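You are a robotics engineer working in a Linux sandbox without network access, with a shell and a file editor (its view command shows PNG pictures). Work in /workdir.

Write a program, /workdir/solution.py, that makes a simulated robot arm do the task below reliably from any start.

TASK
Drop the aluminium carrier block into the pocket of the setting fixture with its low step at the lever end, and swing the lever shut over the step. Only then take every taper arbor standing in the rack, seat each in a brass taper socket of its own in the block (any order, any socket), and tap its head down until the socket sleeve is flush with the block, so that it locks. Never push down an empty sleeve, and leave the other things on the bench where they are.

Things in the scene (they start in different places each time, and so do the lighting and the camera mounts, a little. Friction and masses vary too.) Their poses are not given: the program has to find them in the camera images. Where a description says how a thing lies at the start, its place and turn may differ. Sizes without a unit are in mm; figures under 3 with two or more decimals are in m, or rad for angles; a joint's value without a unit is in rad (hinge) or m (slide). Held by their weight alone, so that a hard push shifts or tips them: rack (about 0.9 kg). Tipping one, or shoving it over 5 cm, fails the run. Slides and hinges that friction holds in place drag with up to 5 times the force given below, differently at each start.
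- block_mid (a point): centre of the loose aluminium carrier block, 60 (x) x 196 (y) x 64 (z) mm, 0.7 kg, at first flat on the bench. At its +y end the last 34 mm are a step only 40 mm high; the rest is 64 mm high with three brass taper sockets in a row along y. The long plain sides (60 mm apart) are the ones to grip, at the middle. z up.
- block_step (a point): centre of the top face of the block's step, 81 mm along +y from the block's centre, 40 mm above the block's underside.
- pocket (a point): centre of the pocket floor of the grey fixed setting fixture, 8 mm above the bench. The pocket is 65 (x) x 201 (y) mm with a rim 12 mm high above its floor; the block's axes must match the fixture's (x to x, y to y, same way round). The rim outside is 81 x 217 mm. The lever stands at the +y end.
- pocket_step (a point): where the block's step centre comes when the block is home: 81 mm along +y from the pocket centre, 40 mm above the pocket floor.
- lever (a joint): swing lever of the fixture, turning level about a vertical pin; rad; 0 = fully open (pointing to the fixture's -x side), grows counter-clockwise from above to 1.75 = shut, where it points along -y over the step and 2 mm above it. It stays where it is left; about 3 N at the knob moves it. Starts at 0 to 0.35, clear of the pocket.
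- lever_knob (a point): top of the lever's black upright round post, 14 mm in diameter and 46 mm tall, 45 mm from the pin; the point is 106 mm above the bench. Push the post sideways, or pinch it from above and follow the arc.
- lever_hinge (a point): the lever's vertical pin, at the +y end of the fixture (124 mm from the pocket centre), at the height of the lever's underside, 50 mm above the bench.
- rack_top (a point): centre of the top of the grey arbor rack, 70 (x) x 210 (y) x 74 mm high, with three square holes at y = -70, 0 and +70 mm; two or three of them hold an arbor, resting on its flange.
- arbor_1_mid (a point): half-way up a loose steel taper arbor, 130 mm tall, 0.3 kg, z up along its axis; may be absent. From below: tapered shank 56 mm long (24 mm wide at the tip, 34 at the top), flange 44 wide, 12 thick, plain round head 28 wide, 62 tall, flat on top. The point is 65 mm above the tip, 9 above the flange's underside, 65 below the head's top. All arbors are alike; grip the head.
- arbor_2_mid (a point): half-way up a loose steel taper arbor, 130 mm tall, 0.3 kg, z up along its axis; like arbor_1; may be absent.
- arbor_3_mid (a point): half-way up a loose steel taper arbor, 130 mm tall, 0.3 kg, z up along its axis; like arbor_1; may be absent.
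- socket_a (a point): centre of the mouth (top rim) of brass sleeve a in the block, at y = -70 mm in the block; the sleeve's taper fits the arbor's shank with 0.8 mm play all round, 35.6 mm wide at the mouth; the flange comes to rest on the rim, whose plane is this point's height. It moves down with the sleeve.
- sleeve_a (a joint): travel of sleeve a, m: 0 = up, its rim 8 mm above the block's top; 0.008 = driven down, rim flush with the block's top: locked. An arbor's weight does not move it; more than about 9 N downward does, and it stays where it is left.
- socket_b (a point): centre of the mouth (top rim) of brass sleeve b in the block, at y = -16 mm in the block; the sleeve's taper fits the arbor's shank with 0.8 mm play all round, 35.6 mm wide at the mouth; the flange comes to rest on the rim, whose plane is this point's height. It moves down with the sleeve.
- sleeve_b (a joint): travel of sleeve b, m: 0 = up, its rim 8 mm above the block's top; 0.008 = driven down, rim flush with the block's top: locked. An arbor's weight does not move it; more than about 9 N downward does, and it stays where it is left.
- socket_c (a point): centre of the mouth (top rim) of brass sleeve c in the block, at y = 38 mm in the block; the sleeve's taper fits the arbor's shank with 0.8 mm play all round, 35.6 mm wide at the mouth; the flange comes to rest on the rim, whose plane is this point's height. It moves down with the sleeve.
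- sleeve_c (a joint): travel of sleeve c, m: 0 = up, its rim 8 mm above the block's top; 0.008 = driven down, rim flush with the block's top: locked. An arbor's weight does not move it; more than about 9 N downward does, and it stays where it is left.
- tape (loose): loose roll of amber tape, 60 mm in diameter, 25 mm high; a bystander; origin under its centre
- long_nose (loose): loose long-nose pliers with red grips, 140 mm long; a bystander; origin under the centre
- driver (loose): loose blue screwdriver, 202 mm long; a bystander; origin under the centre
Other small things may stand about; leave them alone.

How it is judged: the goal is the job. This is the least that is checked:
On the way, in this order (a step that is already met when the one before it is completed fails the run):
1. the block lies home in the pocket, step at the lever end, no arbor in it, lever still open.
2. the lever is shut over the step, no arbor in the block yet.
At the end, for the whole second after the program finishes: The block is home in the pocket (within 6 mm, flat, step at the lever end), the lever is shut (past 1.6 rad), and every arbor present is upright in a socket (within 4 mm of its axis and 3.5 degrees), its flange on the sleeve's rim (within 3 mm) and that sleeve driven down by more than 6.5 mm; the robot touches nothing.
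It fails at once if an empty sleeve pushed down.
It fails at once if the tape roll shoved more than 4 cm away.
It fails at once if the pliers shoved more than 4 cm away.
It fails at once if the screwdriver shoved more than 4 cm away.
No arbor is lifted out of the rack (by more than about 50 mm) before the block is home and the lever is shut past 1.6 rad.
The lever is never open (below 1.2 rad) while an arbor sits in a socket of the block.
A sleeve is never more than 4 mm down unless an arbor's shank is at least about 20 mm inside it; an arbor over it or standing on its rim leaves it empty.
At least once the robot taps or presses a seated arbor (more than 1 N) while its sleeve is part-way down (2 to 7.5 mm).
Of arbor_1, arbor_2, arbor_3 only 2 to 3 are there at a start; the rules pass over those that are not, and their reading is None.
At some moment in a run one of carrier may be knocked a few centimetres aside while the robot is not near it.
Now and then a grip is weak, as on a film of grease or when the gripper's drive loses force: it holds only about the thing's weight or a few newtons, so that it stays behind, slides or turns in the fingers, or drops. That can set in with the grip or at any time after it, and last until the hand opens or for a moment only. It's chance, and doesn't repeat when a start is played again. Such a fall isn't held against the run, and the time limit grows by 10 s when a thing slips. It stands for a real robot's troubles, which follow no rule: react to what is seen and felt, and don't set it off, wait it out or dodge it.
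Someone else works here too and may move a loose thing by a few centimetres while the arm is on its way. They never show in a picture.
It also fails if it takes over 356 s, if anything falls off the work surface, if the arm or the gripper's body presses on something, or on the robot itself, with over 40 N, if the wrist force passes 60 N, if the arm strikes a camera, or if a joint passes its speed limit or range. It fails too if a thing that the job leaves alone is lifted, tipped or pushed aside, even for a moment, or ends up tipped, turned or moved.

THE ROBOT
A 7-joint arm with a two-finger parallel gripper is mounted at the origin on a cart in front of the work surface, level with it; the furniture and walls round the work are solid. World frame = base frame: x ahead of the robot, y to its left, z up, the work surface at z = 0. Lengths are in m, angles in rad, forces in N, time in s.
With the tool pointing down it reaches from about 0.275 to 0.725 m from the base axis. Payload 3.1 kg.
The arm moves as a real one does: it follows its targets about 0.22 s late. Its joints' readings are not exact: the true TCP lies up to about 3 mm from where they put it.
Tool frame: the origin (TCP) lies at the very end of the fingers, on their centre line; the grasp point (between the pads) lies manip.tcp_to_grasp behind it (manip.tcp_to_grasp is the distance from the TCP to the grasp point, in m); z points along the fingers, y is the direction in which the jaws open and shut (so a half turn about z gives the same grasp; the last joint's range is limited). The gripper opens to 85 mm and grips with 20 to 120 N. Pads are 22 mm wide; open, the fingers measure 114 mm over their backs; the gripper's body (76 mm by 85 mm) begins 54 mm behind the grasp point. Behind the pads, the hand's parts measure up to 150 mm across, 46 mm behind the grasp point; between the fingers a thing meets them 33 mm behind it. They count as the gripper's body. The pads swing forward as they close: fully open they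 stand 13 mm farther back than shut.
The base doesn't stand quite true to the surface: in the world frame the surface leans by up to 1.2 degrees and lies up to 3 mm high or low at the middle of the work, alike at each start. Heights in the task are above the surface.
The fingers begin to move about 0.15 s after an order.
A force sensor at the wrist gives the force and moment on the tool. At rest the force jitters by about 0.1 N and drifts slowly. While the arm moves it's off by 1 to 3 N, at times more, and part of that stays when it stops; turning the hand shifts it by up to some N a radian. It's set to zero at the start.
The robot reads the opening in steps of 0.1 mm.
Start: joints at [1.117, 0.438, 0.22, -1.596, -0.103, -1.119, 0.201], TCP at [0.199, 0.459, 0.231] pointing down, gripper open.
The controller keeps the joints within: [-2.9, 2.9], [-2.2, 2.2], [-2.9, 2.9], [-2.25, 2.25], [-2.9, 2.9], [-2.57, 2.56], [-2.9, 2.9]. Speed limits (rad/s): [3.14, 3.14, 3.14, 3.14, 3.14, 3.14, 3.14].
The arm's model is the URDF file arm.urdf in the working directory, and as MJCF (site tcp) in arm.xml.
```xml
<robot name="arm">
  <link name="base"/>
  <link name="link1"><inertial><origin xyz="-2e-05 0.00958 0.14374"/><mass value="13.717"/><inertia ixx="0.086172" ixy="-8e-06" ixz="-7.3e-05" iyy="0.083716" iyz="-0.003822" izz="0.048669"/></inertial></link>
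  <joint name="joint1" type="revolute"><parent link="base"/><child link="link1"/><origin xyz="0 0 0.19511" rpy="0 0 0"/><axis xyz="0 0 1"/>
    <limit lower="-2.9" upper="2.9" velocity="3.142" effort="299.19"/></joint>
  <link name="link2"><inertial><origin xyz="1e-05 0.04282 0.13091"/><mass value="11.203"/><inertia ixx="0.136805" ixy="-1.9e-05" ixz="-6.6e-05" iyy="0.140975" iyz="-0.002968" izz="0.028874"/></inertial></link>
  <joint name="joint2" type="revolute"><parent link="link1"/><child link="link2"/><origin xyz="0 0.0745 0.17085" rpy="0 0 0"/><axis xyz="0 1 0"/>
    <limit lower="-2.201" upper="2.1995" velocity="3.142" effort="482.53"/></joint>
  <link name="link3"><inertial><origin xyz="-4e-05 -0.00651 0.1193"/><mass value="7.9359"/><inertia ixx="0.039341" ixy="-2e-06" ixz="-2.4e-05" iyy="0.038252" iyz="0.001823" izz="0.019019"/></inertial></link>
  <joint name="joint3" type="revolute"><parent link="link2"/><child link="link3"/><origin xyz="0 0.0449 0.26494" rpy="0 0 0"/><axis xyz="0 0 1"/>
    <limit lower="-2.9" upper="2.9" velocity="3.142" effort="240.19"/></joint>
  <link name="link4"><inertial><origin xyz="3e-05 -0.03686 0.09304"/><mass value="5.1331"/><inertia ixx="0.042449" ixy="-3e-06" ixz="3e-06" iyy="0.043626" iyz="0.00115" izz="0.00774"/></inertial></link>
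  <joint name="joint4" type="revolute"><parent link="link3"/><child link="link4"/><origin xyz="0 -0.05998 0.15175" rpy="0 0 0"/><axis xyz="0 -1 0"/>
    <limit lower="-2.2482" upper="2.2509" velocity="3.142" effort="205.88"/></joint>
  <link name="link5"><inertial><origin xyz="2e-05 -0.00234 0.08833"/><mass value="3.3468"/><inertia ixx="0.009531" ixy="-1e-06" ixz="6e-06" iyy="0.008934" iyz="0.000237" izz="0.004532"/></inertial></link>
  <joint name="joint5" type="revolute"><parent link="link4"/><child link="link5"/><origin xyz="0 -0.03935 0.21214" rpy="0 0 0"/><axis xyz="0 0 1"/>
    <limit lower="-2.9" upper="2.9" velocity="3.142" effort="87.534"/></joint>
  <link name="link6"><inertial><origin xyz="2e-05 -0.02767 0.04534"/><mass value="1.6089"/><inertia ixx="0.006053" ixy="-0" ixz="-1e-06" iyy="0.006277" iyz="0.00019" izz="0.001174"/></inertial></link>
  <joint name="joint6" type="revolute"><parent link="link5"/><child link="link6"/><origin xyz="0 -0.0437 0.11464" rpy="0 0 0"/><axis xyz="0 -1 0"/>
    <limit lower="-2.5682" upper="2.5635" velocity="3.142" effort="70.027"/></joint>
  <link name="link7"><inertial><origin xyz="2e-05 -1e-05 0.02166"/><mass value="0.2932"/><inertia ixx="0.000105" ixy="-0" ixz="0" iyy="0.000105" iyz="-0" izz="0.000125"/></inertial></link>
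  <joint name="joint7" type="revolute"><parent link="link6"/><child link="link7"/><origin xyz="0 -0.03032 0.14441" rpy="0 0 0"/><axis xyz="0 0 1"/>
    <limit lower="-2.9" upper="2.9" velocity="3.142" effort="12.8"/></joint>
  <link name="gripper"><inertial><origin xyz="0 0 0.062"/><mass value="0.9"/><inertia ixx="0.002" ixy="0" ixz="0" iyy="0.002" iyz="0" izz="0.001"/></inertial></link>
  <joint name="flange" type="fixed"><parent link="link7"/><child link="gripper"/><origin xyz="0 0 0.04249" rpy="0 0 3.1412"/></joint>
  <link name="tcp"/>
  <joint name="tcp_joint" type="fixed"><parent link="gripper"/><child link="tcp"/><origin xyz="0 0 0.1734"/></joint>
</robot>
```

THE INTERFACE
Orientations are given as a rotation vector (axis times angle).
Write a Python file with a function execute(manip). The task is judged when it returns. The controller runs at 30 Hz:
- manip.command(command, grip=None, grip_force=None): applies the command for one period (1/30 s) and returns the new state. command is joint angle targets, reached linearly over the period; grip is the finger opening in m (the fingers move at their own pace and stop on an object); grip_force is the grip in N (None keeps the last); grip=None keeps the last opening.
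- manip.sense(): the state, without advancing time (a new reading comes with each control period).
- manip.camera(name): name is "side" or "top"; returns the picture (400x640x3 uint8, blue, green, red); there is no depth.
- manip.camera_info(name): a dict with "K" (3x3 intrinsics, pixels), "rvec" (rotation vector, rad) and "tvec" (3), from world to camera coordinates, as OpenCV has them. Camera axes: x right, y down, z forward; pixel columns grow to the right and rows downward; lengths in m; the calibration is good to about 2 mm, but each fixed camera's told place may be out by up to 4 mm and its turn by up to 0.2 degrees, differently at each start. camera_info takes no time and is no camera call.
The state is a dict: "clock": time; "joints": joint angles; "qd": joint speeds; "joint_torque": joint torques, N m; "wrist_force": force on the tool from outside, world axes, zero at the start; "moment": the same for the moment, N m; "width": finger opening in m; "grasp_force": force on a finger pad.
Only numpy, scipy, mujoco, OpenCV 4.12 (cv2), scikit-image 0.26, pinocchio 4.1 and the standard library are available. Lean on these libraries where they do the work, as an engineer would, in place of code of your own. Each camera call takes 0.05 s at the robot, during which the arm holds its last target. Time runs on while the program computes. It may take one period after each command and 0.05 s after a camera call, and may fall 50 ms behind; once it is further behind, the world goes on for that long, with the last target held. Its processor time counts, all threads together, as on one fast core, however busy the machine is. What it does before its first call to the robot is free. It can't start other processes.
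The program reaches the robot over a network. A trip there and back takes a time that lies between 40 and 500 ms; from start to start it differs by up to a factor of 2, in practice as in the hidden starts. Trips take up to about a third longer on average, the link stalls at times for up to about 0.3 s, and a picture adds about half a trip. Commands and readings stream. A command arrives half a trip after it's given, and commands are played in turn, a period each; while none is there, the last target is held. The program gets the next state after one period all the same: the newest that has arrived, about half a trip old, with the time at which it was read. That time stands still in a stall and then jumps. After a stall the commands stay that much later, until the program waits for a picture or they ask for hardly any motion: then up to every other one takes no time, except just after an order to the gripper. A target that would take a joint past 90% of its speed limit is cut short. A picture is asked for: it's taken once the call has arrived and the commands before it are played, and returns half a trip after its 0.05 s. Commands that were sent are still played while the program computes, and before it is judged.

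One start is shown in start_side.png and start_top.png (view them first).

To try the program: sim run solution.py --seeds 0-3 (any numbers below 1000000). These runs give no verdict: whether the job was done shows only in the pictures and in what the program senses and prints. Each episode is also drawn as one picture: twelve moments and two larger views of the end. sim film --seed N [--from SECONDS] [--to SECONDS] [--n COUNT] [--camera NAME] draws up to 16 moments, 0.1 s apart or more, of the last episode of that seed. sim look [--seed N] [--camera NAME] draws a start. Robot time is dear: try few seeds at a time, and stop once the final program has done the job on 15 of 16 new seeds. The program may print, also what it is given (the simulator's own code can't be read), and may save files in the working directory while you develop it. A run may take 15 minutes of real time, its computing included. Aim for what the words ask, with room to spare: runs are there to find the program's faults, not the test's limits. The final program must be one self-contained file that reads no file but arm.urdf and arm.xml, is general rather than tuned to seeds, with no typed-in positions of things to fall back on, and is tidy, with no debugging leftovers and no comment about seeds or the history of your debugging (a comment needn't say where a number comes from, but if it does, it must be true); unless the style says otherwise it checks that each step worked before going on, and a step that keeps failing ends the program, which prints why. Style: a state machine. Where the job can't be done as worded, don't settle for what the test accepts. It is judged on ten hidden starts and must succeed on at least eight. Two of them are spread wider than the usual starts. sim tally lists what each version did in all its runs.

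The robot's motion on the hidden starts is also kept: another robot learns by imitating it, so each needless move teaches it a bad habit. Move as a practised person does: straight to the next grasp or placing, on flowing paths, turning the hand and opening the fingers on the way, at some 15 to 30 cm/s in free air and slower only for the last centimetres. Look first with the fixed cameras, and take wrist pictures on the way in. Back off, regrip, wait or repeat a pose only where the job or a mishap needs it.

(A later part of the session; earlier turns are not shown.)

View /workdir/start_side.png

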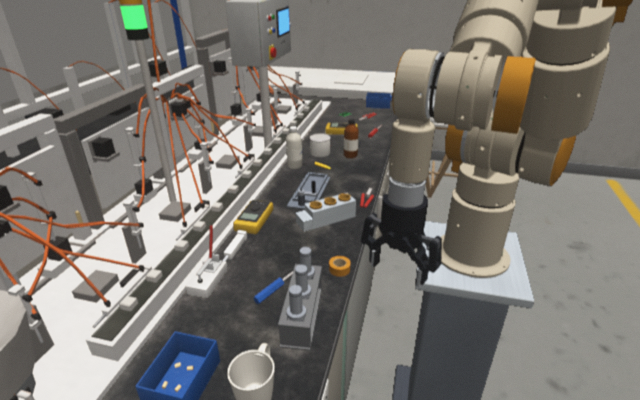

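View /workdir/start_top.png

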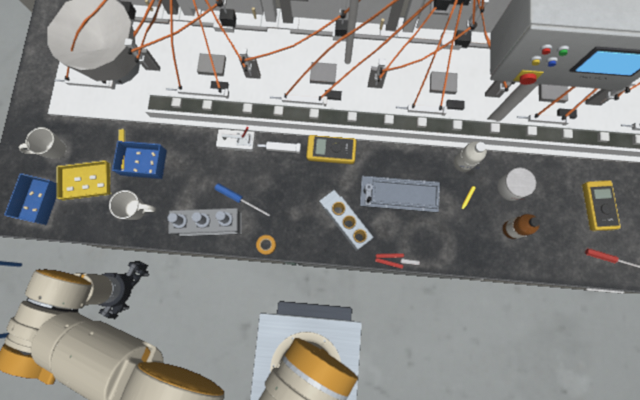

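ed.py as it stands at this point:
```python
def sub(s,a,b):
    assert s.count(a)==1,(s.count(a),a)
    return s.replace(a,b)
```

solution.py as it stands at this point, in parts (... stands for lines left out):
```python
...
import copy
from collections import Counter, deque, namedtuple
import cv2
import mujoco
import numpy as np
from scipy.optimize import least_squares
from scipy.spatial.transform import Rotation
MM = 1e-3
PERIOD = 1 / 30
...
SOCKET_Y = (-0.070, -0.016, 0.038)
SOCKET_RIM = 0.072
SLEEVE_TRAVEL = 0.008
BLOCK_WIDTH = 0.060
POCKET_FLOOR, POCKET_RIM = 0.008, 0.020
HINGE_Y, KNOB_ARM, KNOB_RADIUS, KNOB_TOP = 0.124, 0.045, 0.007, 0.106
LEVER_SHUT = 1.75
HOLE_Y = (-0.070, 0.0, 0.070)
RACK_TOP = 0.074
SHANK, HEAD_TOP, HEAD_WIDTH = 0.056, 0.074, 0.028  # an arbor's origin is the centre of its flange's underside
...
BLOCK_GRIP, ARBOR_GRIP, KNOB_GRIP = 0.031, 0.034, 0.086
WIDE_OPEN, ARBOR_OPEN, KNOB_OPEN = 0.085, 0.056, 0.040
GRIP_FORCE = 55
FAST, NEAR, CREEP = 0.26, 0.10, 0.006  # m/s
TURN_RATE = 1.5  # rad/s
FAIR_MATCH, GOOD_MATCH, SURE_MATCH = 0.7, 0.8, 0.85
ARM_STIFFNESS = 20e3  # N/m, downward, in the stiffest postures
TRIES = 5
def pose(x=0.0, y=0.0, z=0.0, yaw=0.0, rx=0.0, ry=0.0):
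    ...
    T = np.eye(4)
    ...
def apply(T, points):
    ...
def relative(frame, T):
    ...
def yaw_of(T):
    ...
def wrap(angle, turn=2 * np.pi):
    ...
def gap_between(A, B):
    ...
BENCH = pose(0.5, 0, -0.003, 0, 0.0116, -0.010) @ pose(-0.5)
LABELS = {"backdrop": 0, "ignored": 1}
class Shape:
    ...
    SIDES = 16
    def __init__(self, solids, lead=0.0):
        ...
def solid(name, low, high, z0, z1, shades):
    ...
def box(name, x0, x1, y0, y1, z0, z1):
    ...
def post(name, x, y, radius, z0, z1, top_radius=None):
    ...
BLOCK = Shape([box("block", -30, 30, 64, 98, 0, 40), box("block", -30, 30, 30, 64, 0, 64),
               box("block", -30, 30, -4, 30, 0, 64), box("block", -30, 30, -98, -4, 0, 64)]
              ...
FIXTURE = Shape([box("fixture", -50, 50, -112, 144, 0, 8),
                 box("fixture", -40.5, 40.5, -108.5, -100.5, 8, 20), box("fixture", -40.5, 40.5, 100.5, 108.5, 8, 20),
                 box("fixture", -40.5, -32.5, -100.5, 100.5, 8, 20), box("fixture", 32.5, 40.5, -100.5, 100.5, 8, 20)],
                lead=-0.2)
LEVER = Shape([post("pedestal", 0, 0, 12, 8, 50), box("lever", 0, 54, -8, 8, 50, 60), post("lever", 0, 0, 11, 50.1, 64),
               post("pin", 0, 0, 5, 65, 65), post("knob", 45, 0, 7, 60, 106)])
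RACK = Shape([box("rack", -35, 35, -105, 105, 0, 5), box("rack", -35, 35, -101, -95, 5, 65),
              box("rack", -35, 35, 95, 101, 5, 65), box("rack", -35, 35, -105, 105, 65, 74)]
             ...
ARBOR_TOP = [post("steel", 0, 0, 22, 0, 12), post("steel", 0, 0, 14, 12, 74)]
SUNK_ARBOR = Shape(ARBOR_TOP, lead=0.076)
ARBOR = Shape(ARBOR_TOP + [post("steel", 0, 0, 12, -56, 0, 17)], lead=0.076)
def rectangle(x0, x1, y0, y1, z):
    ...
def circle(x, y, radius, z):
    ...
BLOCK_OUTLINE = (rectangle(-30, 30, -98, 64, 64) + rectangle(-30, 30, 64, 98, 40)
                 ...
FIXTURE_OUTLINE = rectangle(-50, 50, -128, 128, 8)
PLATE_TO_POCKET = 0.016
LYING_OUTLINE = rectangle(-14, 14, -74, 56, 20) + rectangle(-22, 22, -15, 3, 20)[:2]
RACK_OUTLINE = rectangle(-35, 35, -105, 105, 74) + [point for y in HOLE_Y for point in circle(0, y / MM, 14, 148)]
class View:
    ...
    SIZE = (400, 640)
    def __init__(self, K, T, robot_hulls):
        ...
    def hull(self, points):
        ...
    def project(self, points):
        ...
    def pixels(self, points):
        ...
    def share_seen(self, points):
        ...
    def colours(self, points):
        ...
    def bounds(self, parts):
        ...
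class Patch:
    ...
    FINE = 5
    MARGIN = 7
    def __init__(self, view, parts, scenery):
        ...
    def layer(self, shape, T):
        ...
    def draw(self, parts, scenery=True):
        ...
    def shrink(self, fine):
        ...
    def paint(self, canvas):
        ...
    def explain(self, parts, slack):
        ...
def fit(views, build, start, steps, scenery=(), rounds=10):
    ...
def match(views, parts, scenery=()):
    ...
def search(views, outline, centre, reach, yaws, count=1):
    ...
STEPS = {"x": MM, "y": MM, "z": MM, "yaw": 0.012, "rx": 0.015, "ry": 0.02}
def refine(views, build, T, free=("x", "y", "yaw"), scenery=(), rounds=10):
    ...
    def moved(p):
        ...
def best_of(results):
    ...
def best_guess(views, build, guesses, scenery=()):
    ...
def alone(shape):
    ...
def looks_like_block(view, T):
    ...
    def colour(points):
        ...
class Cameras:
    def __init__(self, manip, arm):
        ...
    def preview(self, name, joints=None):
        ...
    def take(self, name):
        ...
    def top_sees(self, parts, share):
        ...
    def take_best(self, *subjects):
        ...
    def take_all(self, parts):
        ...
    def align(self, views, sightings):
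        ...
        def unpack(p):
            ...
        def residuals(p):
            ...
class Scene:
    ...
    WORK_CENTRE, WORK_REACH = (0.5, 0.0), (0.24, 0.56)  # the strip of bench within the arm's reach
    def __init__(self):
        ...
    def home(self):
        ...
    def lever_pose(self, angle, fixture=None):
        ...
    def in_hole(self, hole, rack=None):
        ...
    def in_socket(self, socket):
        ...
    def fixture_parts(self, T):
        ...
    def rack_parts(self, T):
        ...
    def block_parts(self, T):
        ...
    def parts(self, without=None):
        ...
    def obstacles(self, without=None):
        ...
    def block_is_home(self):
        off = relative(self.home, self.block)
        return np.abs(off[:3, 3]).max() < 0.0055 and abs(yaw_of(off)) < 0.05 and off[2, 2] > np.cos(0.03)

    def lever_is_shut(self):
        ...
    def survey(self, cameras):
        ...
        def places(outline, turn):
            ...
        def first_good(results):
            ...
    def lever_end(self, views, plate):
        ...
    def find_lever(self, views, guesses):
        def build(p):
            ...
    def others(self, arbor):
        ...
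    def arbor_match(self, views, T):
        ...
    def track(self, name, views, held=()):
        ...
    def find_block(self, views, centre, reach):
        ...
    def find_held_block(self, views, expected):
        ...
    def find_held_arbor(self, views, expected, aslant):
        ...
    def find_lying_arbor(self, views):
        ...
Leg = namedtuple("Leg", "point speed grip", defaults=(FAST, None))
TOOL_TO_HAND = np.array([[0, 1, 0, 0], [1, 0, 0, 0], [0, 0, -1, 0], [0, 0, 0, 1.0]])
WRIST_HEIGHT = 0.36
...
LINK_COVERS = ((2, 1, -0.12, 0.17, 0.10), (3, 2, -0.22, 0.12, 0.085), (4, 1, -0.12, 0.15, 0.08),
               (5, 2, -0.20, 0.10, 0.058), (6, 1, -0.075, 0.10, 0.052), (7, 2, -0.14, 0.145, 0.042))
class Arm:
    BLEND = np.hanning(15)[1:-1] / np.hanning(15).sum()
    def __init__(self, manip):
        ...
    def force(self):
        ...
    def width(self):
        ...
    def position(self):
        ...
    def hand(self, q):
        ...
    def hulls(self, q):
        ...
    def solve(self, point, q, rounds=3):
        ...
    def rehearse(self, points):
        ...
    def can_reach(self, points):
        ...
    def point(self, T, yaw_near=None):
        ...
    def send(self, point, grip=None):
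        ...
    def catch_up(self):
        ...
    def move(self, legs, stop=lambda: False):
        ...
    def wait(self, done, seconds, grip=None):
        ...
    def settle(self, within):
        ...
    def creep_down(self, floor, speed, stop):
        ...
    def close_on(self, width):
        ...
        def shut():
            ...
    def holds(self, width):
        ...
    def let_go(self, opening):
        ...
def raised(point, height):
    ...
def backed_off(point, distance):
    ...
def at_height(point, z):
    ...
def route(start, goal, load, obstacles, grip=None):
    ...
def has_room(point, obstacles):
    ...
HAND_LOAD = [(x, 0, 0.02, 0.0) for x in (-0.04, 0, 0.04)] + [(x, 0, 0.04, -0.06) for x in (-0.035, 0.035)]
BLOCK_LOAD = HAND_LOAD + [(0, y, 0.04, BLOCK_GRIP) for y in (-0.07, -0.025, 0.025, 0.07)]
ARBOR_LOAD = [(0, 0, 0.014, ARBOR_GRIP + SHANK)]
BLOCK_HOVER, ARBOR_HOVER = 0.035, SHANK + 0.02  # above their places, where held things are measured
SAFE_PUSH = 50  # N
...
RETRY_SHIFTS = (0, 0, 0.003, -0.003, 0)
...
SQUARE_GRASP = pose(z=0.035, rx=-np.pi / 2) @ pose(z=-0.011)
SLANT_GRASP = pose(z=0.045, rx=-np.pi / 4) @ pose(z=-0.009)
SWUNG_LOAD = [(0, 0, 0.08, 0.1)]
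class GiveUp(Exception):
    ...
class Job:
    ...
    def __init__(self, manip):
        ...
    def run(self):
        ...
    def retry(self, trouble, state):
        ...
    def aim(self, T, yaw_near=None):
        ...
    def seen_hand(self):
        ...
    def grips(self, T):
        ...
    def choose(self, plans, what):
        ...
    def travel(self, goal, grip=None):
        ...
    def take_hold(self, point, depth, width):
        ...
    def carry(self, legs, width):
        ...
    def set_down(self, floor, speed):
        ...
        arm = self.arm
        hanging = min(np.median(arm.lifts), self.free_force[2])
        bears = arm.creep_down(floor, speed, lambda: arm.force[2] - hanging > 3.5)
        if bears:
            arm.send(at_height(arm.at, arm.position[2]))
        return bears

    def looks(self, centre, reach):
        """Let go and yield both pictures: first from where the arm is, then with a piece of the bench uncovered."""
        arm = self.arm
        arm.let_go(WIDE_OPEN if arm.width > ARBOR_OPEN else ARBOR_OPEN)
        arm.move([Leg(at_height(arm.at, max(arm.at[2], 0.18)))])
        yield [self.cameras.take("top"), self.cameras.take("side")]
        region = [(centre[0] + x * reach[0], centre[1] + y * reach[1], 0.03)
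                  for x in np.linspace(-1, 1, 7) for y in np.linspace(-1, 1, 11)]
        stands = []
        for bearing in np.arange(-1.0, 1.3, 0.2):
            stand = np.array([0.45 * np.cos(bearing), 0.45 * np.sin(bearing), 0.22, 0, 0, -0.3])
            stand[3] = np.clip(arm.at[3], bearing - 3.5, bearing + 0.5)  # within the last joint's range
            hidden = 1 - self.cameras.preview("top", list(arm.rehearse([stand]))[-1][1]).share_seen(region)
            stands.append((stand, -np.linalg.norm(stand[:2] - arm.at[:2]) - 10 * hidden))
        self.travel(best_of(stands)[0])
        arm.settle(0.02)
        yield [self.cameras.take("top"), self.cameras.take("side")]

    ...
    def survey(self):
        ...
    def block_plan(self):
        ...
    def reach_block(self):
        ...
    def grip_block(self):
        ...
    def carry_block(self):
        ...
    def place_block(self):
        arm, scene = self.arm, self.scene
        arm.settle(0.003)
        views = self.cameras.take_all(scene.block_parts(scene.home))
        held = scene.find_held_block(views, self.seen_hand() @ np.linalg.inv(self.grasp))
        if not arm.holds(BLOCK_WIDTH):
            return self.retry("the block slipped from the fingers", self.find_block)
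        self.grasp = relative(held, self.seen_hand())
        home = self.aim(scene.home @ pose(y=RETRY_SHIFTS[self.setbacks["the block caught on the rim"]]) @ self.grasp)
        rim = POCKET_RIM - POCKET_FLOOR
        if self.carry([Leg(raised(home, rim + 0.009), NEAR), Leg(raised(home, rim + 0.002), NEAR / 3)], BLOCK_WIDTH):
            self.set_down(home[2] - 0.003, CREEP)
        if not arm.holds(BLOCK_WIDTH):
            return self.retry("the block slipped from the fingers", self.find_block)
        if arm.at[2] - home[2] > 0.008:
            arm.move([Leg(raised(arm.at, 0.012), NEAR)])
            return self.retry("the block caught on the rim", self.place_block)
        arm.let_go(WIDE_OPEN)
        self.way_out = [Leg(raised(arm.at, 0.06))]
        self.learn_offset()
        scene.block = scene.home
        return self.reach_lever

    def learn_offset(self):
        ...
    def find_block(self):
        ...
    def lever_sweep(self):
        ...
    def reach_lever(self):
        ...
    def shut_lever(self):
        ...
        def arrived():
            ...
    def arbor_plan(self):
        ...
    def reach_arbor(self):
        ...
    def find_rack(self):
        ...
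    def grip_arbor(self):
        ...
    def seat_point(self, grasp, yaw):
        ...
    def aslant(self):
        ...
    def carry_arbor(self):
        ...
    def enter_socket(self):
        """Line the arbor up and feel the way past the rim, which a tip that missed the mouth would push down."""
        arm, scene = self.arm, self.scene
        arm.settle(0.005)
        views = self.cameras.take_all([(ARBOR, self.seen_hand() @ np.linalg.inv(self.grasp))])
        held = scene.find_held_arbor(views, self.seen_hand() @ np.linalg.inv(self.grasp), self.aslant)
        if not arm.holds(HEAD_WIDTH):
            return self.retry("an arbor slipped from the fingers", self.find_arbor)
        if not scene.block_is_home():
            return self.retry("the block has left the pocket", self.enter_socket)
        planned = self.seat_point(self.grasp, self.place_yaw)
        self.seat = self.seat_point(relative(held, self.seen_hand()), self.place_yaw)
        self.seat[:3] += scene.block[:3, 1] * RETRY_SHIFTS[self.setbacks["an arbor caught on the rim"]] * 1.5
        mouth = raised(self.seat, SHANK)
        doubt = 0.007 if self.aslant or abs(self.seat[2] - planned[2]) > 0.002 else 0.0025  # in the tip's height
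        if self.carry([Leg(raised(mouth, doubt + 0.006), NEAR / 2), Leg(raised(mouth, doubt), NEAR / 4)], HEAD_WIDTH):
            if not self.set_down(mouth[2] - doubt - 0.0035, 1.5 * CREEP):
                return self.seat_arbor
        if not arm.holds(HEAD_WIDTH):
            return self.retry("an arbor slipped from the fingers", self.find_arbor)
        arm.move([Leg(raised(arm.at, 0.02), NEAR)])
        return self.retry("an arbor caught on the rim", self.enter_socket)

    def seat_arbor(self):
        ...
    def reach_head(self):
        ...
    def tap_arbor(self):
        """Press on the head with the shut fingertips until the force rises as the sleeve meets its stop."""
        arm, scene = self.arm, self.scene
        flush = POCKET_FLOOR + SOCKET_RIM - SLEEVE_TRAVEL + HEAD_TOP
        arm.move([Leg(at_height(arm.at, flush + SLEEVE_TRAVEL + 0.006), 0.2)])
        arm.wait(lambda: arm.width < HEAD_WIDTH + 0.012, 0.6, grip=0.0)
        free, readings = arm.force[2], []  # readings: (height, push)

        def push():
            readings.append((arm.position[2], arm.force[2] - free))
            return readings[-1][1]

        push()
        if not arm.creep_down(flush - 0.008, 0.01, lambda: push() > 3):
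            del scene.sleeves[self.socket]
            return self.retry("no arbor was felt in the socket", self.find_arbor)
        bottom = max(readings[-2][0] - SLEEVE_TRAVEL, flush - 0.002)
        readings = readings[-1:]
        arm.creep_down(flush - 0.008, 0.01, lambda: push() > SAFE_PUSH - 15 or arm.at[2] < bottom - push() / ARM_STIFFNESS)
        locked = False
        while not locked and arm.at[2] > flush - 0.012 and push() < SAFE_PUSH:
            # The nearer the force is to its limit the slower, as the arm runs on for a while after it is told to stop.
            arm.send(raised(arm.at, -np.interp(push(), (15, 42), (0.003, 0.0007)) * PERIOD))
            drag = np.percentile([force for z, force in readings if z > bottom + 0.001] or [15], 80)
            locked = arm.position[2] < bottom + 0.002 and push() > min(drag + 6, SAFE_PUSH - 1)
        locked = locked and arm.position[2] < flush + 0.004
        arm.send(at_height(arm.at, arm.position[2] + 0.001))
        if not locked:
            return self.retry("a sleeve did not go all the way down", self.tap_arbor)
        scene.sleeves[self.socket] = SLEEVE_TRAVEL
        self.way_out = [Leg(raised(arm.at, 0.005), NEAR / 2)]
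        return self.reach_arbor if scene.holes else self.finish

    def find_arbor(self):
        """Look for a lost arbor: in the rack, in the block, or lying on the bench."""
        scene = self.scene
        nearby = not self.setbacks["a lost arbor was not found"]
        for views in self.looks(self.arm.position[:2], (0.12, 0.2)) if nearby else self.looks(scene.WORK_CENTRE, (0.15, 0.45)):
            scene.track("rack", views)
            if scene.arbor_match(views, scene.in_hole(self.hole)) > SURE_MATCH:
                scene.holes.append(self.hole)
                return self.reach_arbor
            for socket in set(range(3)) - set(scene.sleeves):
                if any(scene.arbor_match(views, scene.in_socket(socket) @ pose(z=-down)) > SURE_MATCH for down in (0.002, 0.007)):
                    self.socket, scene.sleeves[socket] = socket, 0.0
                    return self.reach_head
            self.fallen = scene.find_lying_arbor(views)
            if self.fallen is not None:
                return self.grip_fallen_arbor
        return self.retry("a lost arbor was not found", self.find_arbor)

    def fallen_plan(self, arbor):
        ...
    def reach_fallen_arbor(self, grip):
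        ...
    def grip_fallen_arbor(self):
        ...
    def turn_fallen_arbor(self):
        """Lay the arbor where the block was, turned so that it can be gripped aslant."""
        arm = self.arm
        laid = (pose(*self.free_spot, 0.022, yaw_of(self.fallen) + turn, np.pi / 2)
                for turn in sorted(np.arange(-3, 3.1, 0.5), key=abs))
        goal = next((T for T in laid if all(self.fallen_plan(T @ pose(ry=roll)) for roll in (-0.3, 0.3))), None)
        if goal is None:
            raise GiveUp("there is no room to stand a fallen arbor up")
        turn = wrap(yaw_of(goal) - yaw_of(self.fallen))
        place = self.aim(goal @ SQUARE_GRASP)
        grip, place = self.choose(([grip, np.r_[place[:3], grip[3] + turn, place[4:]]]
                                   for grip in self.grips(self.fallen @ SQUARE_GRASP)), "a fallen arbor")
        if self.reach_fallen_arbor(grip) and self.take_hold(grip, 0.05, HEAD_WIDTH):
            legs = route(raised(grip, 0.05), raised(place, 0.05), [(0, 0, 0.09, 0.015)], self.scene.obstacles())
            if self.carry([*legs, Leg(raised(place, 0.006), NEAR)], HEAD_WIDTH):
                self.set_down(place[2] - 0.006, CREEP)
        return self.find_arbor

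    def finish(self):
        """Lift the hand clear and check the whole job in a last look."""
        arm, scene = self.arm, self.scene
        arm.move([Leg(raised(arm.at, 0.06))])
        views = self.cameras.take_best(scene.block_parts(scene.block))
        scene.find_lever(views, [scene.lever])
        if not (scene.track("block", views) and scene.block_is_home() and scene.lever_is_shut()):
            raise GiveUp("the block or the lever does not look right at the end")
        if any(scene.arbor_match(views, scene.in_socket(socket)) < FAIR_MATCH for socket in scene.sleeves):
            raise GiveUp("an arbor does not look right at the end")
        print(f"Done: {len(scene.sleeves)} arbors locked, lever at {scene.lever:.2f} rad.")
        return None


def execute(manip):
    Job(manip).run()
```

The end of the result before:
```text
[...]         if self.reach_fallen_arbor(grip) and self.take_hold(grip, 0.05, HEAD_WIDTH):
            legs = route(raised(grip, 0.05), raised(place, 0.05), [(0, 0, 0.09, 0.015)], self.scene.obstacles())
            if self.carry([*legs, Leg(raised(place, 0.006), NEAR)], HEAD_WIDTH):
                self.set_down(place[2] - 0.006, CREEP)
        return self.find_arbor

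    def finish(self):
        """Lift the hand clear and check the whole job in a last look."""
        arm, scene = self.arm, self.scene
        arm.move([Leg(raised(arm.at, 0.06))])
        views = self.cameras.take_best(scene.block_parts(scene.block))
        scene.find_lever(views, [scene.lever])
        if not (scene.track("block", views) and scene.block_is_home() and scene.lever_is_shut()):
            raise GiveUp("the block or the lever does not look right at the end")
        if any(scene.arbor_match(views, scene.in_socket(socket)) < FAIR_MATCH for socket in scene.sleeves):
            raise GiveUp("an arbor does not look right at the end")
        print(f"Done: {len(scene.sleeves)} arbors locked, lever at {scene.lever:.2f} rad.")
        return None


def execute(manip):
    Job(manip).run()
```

```bash
cd /workdir; python - <<'E'
from ed import sub
s=open('p1.py').read()
s=sub(s,"        return np.abs(off[:3, 3]).max() < 0.0055 and abs(yaw_of(off)) < 0.05 and off[2, 2] > np.cos(0.03)",
"        in_place = (np.abs(off[:3, 3]) < (0.005, 0.007, 0.004)).all()  # the pocket's play plus the cameras' doubt\n        return in_place and abs(yaw_of(off)) < 0.05 and off[2, 2] > np.cos(0.03)")
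open('p1.py','w').write(s)
s=open('p3.py').read()
s=sub(s,'''    def looks(self''','''    def back_off_rim(self, expected, lift):
        """Lift the held thing off a rim; the height at which it bore, against that expected, tells how low it hangs."""
        arm = self.arm
        self.grasp = pose(z=np.clip(arm.position[2] - expected, -0.002, 0.02)) @ self.grasp
        arm.move([Leg(at_height(arm.at, arm.position[2] + lift), NEAR)])

    def looks(self''')
s=sub(s,"            arm.move([Leg(raised(arm.at, 0.012), NEAR)])\n","            self.back_off_rim(home[2] + rim, 0.012)\n")
s=sub(s,"        arm.move([Leg(raised(arm.at, 0.02), NEAR)])\n","        self.back_off_rim(planned[2] + SHANK, 0.018)\n")
s=sub(s,'''        bottom = max(readings[-2][0] - SLEEVE_TRAVEL, flush - 0.002)
''','''        bottom = max(readings[-2][0] - SLEEVE_TRAVEL, flush - 0.0015)
        near_bottom = max(bottom + 0.0015, flush + 0.002)
''')
s=sub(s,"if z > bottom + 0.001]","if z > near_bottom]")
s=sub(s,"arm.position[2] < bottom + 0.002 and","arm.position[2] < near_bottom and")
s=sub(s,'''aslant."""
        arm = self.arm
        laid''','''aslant."""
        laid''')
a=s.index("    def finish");b=s.index("\n\ndef execute");fin=s[a:b];s=s[:a].rstrip()+"\n"+s[b:]
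s=sub(s,"    def find_arbor",fin+"\n    # -- a lost arbor\n\n    def find_arbor")
open('p3.py','w').write(s)
E
cat p1.py p2.py p3.py > solution.py; awk 'length>120{print FNR}' solution.py; wc -l solution.py; python -c "import solution"; time sim run solution.py --seeds 100-107
```

```text
1356 solution.py
seed 100: ran (79.05 s, 2.89 s of it while the program computed)
  peaks (forces smoothed over 0.04 s; joint_speed as a share of its limit): {'wrist_N': 23.74, 'joint_speed': 0.55}; upsets: ['carrier knocked at 29.8 s']
  printed:
    6.9 s: the block slipped from the fingers.
    Done: 3 arbors locked, lever at 1.76 rad.
seed 101: ran (70.42 s, 1.72 s of it while the program computed)
  peaks (forces smoothed over 0.04 s; joint_speed as a share of its limit): {'wrist_N': 25.8, 'joint_speed': 0.55}; upsets: ['carrier knocked at 36.5 s']
  printed:
    Done: 3 arbors locked, lever at 1.75 rad.
seed 102: ran (72.0 s, 2.12 s of it while the program computed)
  peaks (forces smoothed over 0.04 s; joint_speed as a share of its limit): {'wrist_N': 20.53, 'joint_speed': 0.54}; upsets: ['carrier was moved 26 mm at 3.1 s', 'carrier knocked at 55.1 s']
  printed:
    Done: 3 arbors locked, lever at 1.77 rad.
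seed 103: ran (53.18 s, 1.93 s of it while the program computed)
  peaks (forces smoothed over 0.04 s; joint_speed as a share of its limit): {'wrist_N': 22.19, 'joint_speed': 0.59}; upsets: ['carrier was moved 18 mm at 3.1 s', 'carrier knocked at 35.4 s']
  printed:
    Done: 2 arbors locked, lever at 1.75 rad.
seed 104: ran (66.48 s, 1.25 s of it while the program computed)
  peaks (forces smoothed over 0.04 s; joint_speed as a share of its limit): {'wrist_N': 27.49, 'joint_speed': 0.53}; upsets: ['carrier knocked at 34.0 s']
  printed:
    Done: 3 arbors locked, lever at 1.75 rad.
seed 105: ran (54.01 s, 1.65 s of it while the program computed)
  peaks (forces smoothed over 0.04 s; joint_speed as a share of its limit): {'wrist_N': 30.03, 'joint_speed': 0.48}; upsets: ['carrier was moved 29 mm at 3.5 s', 'carrier knocked at 52.5 s']
  printed:
    Done: 2 arbors locked, lever at 1.76 rad.
seed 106: ran (53.51 s, 1.61 s of it while the program computed)
  peaks (forces smoothed over 0.04 s; joint_speed as a share of its limit): {'wrist_N': 19.54, 'joint_speed': 0.55}
  printed:
    Done: 2 arbors locked, lever at 1.75 rad.
seed 107: ran (67.41 s, 1.48 s of it while the program computed)
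  peaks (forces smoothed over 0.04 s; joint_speed as a share of its limit): {'wrist_N': 19.7, 'joint_speed': 0.47}; upsets: ['carrier knocked at 18.9 s']
  printed:
    Done: 3 arbors locked, lever at 1.75 rad.
seed 100 drawn, picture: /workdir/pics/film_89_100.png
seed 101 drawn, picture: /workdir/pics/film_89_101.png
seed 102 drawn, picture: /workdir/pics/film_89_102.png
seed 103 drawn, picture: /workdir/pics/film_89_103.png
seed 104 drawn, picture: /workdir/pics/film_89_104.png
seed 105 drawn, picture: /workdir/pics/film_89_105.png
seed 106 drawn, picture: /workdir/pics/film_89_106.png
seed 107 drawn, picture: /workdir/pics/film_89_107.png
8 run

real	8m9.273s
user	0m0.049s
sys	0m0.012s
```

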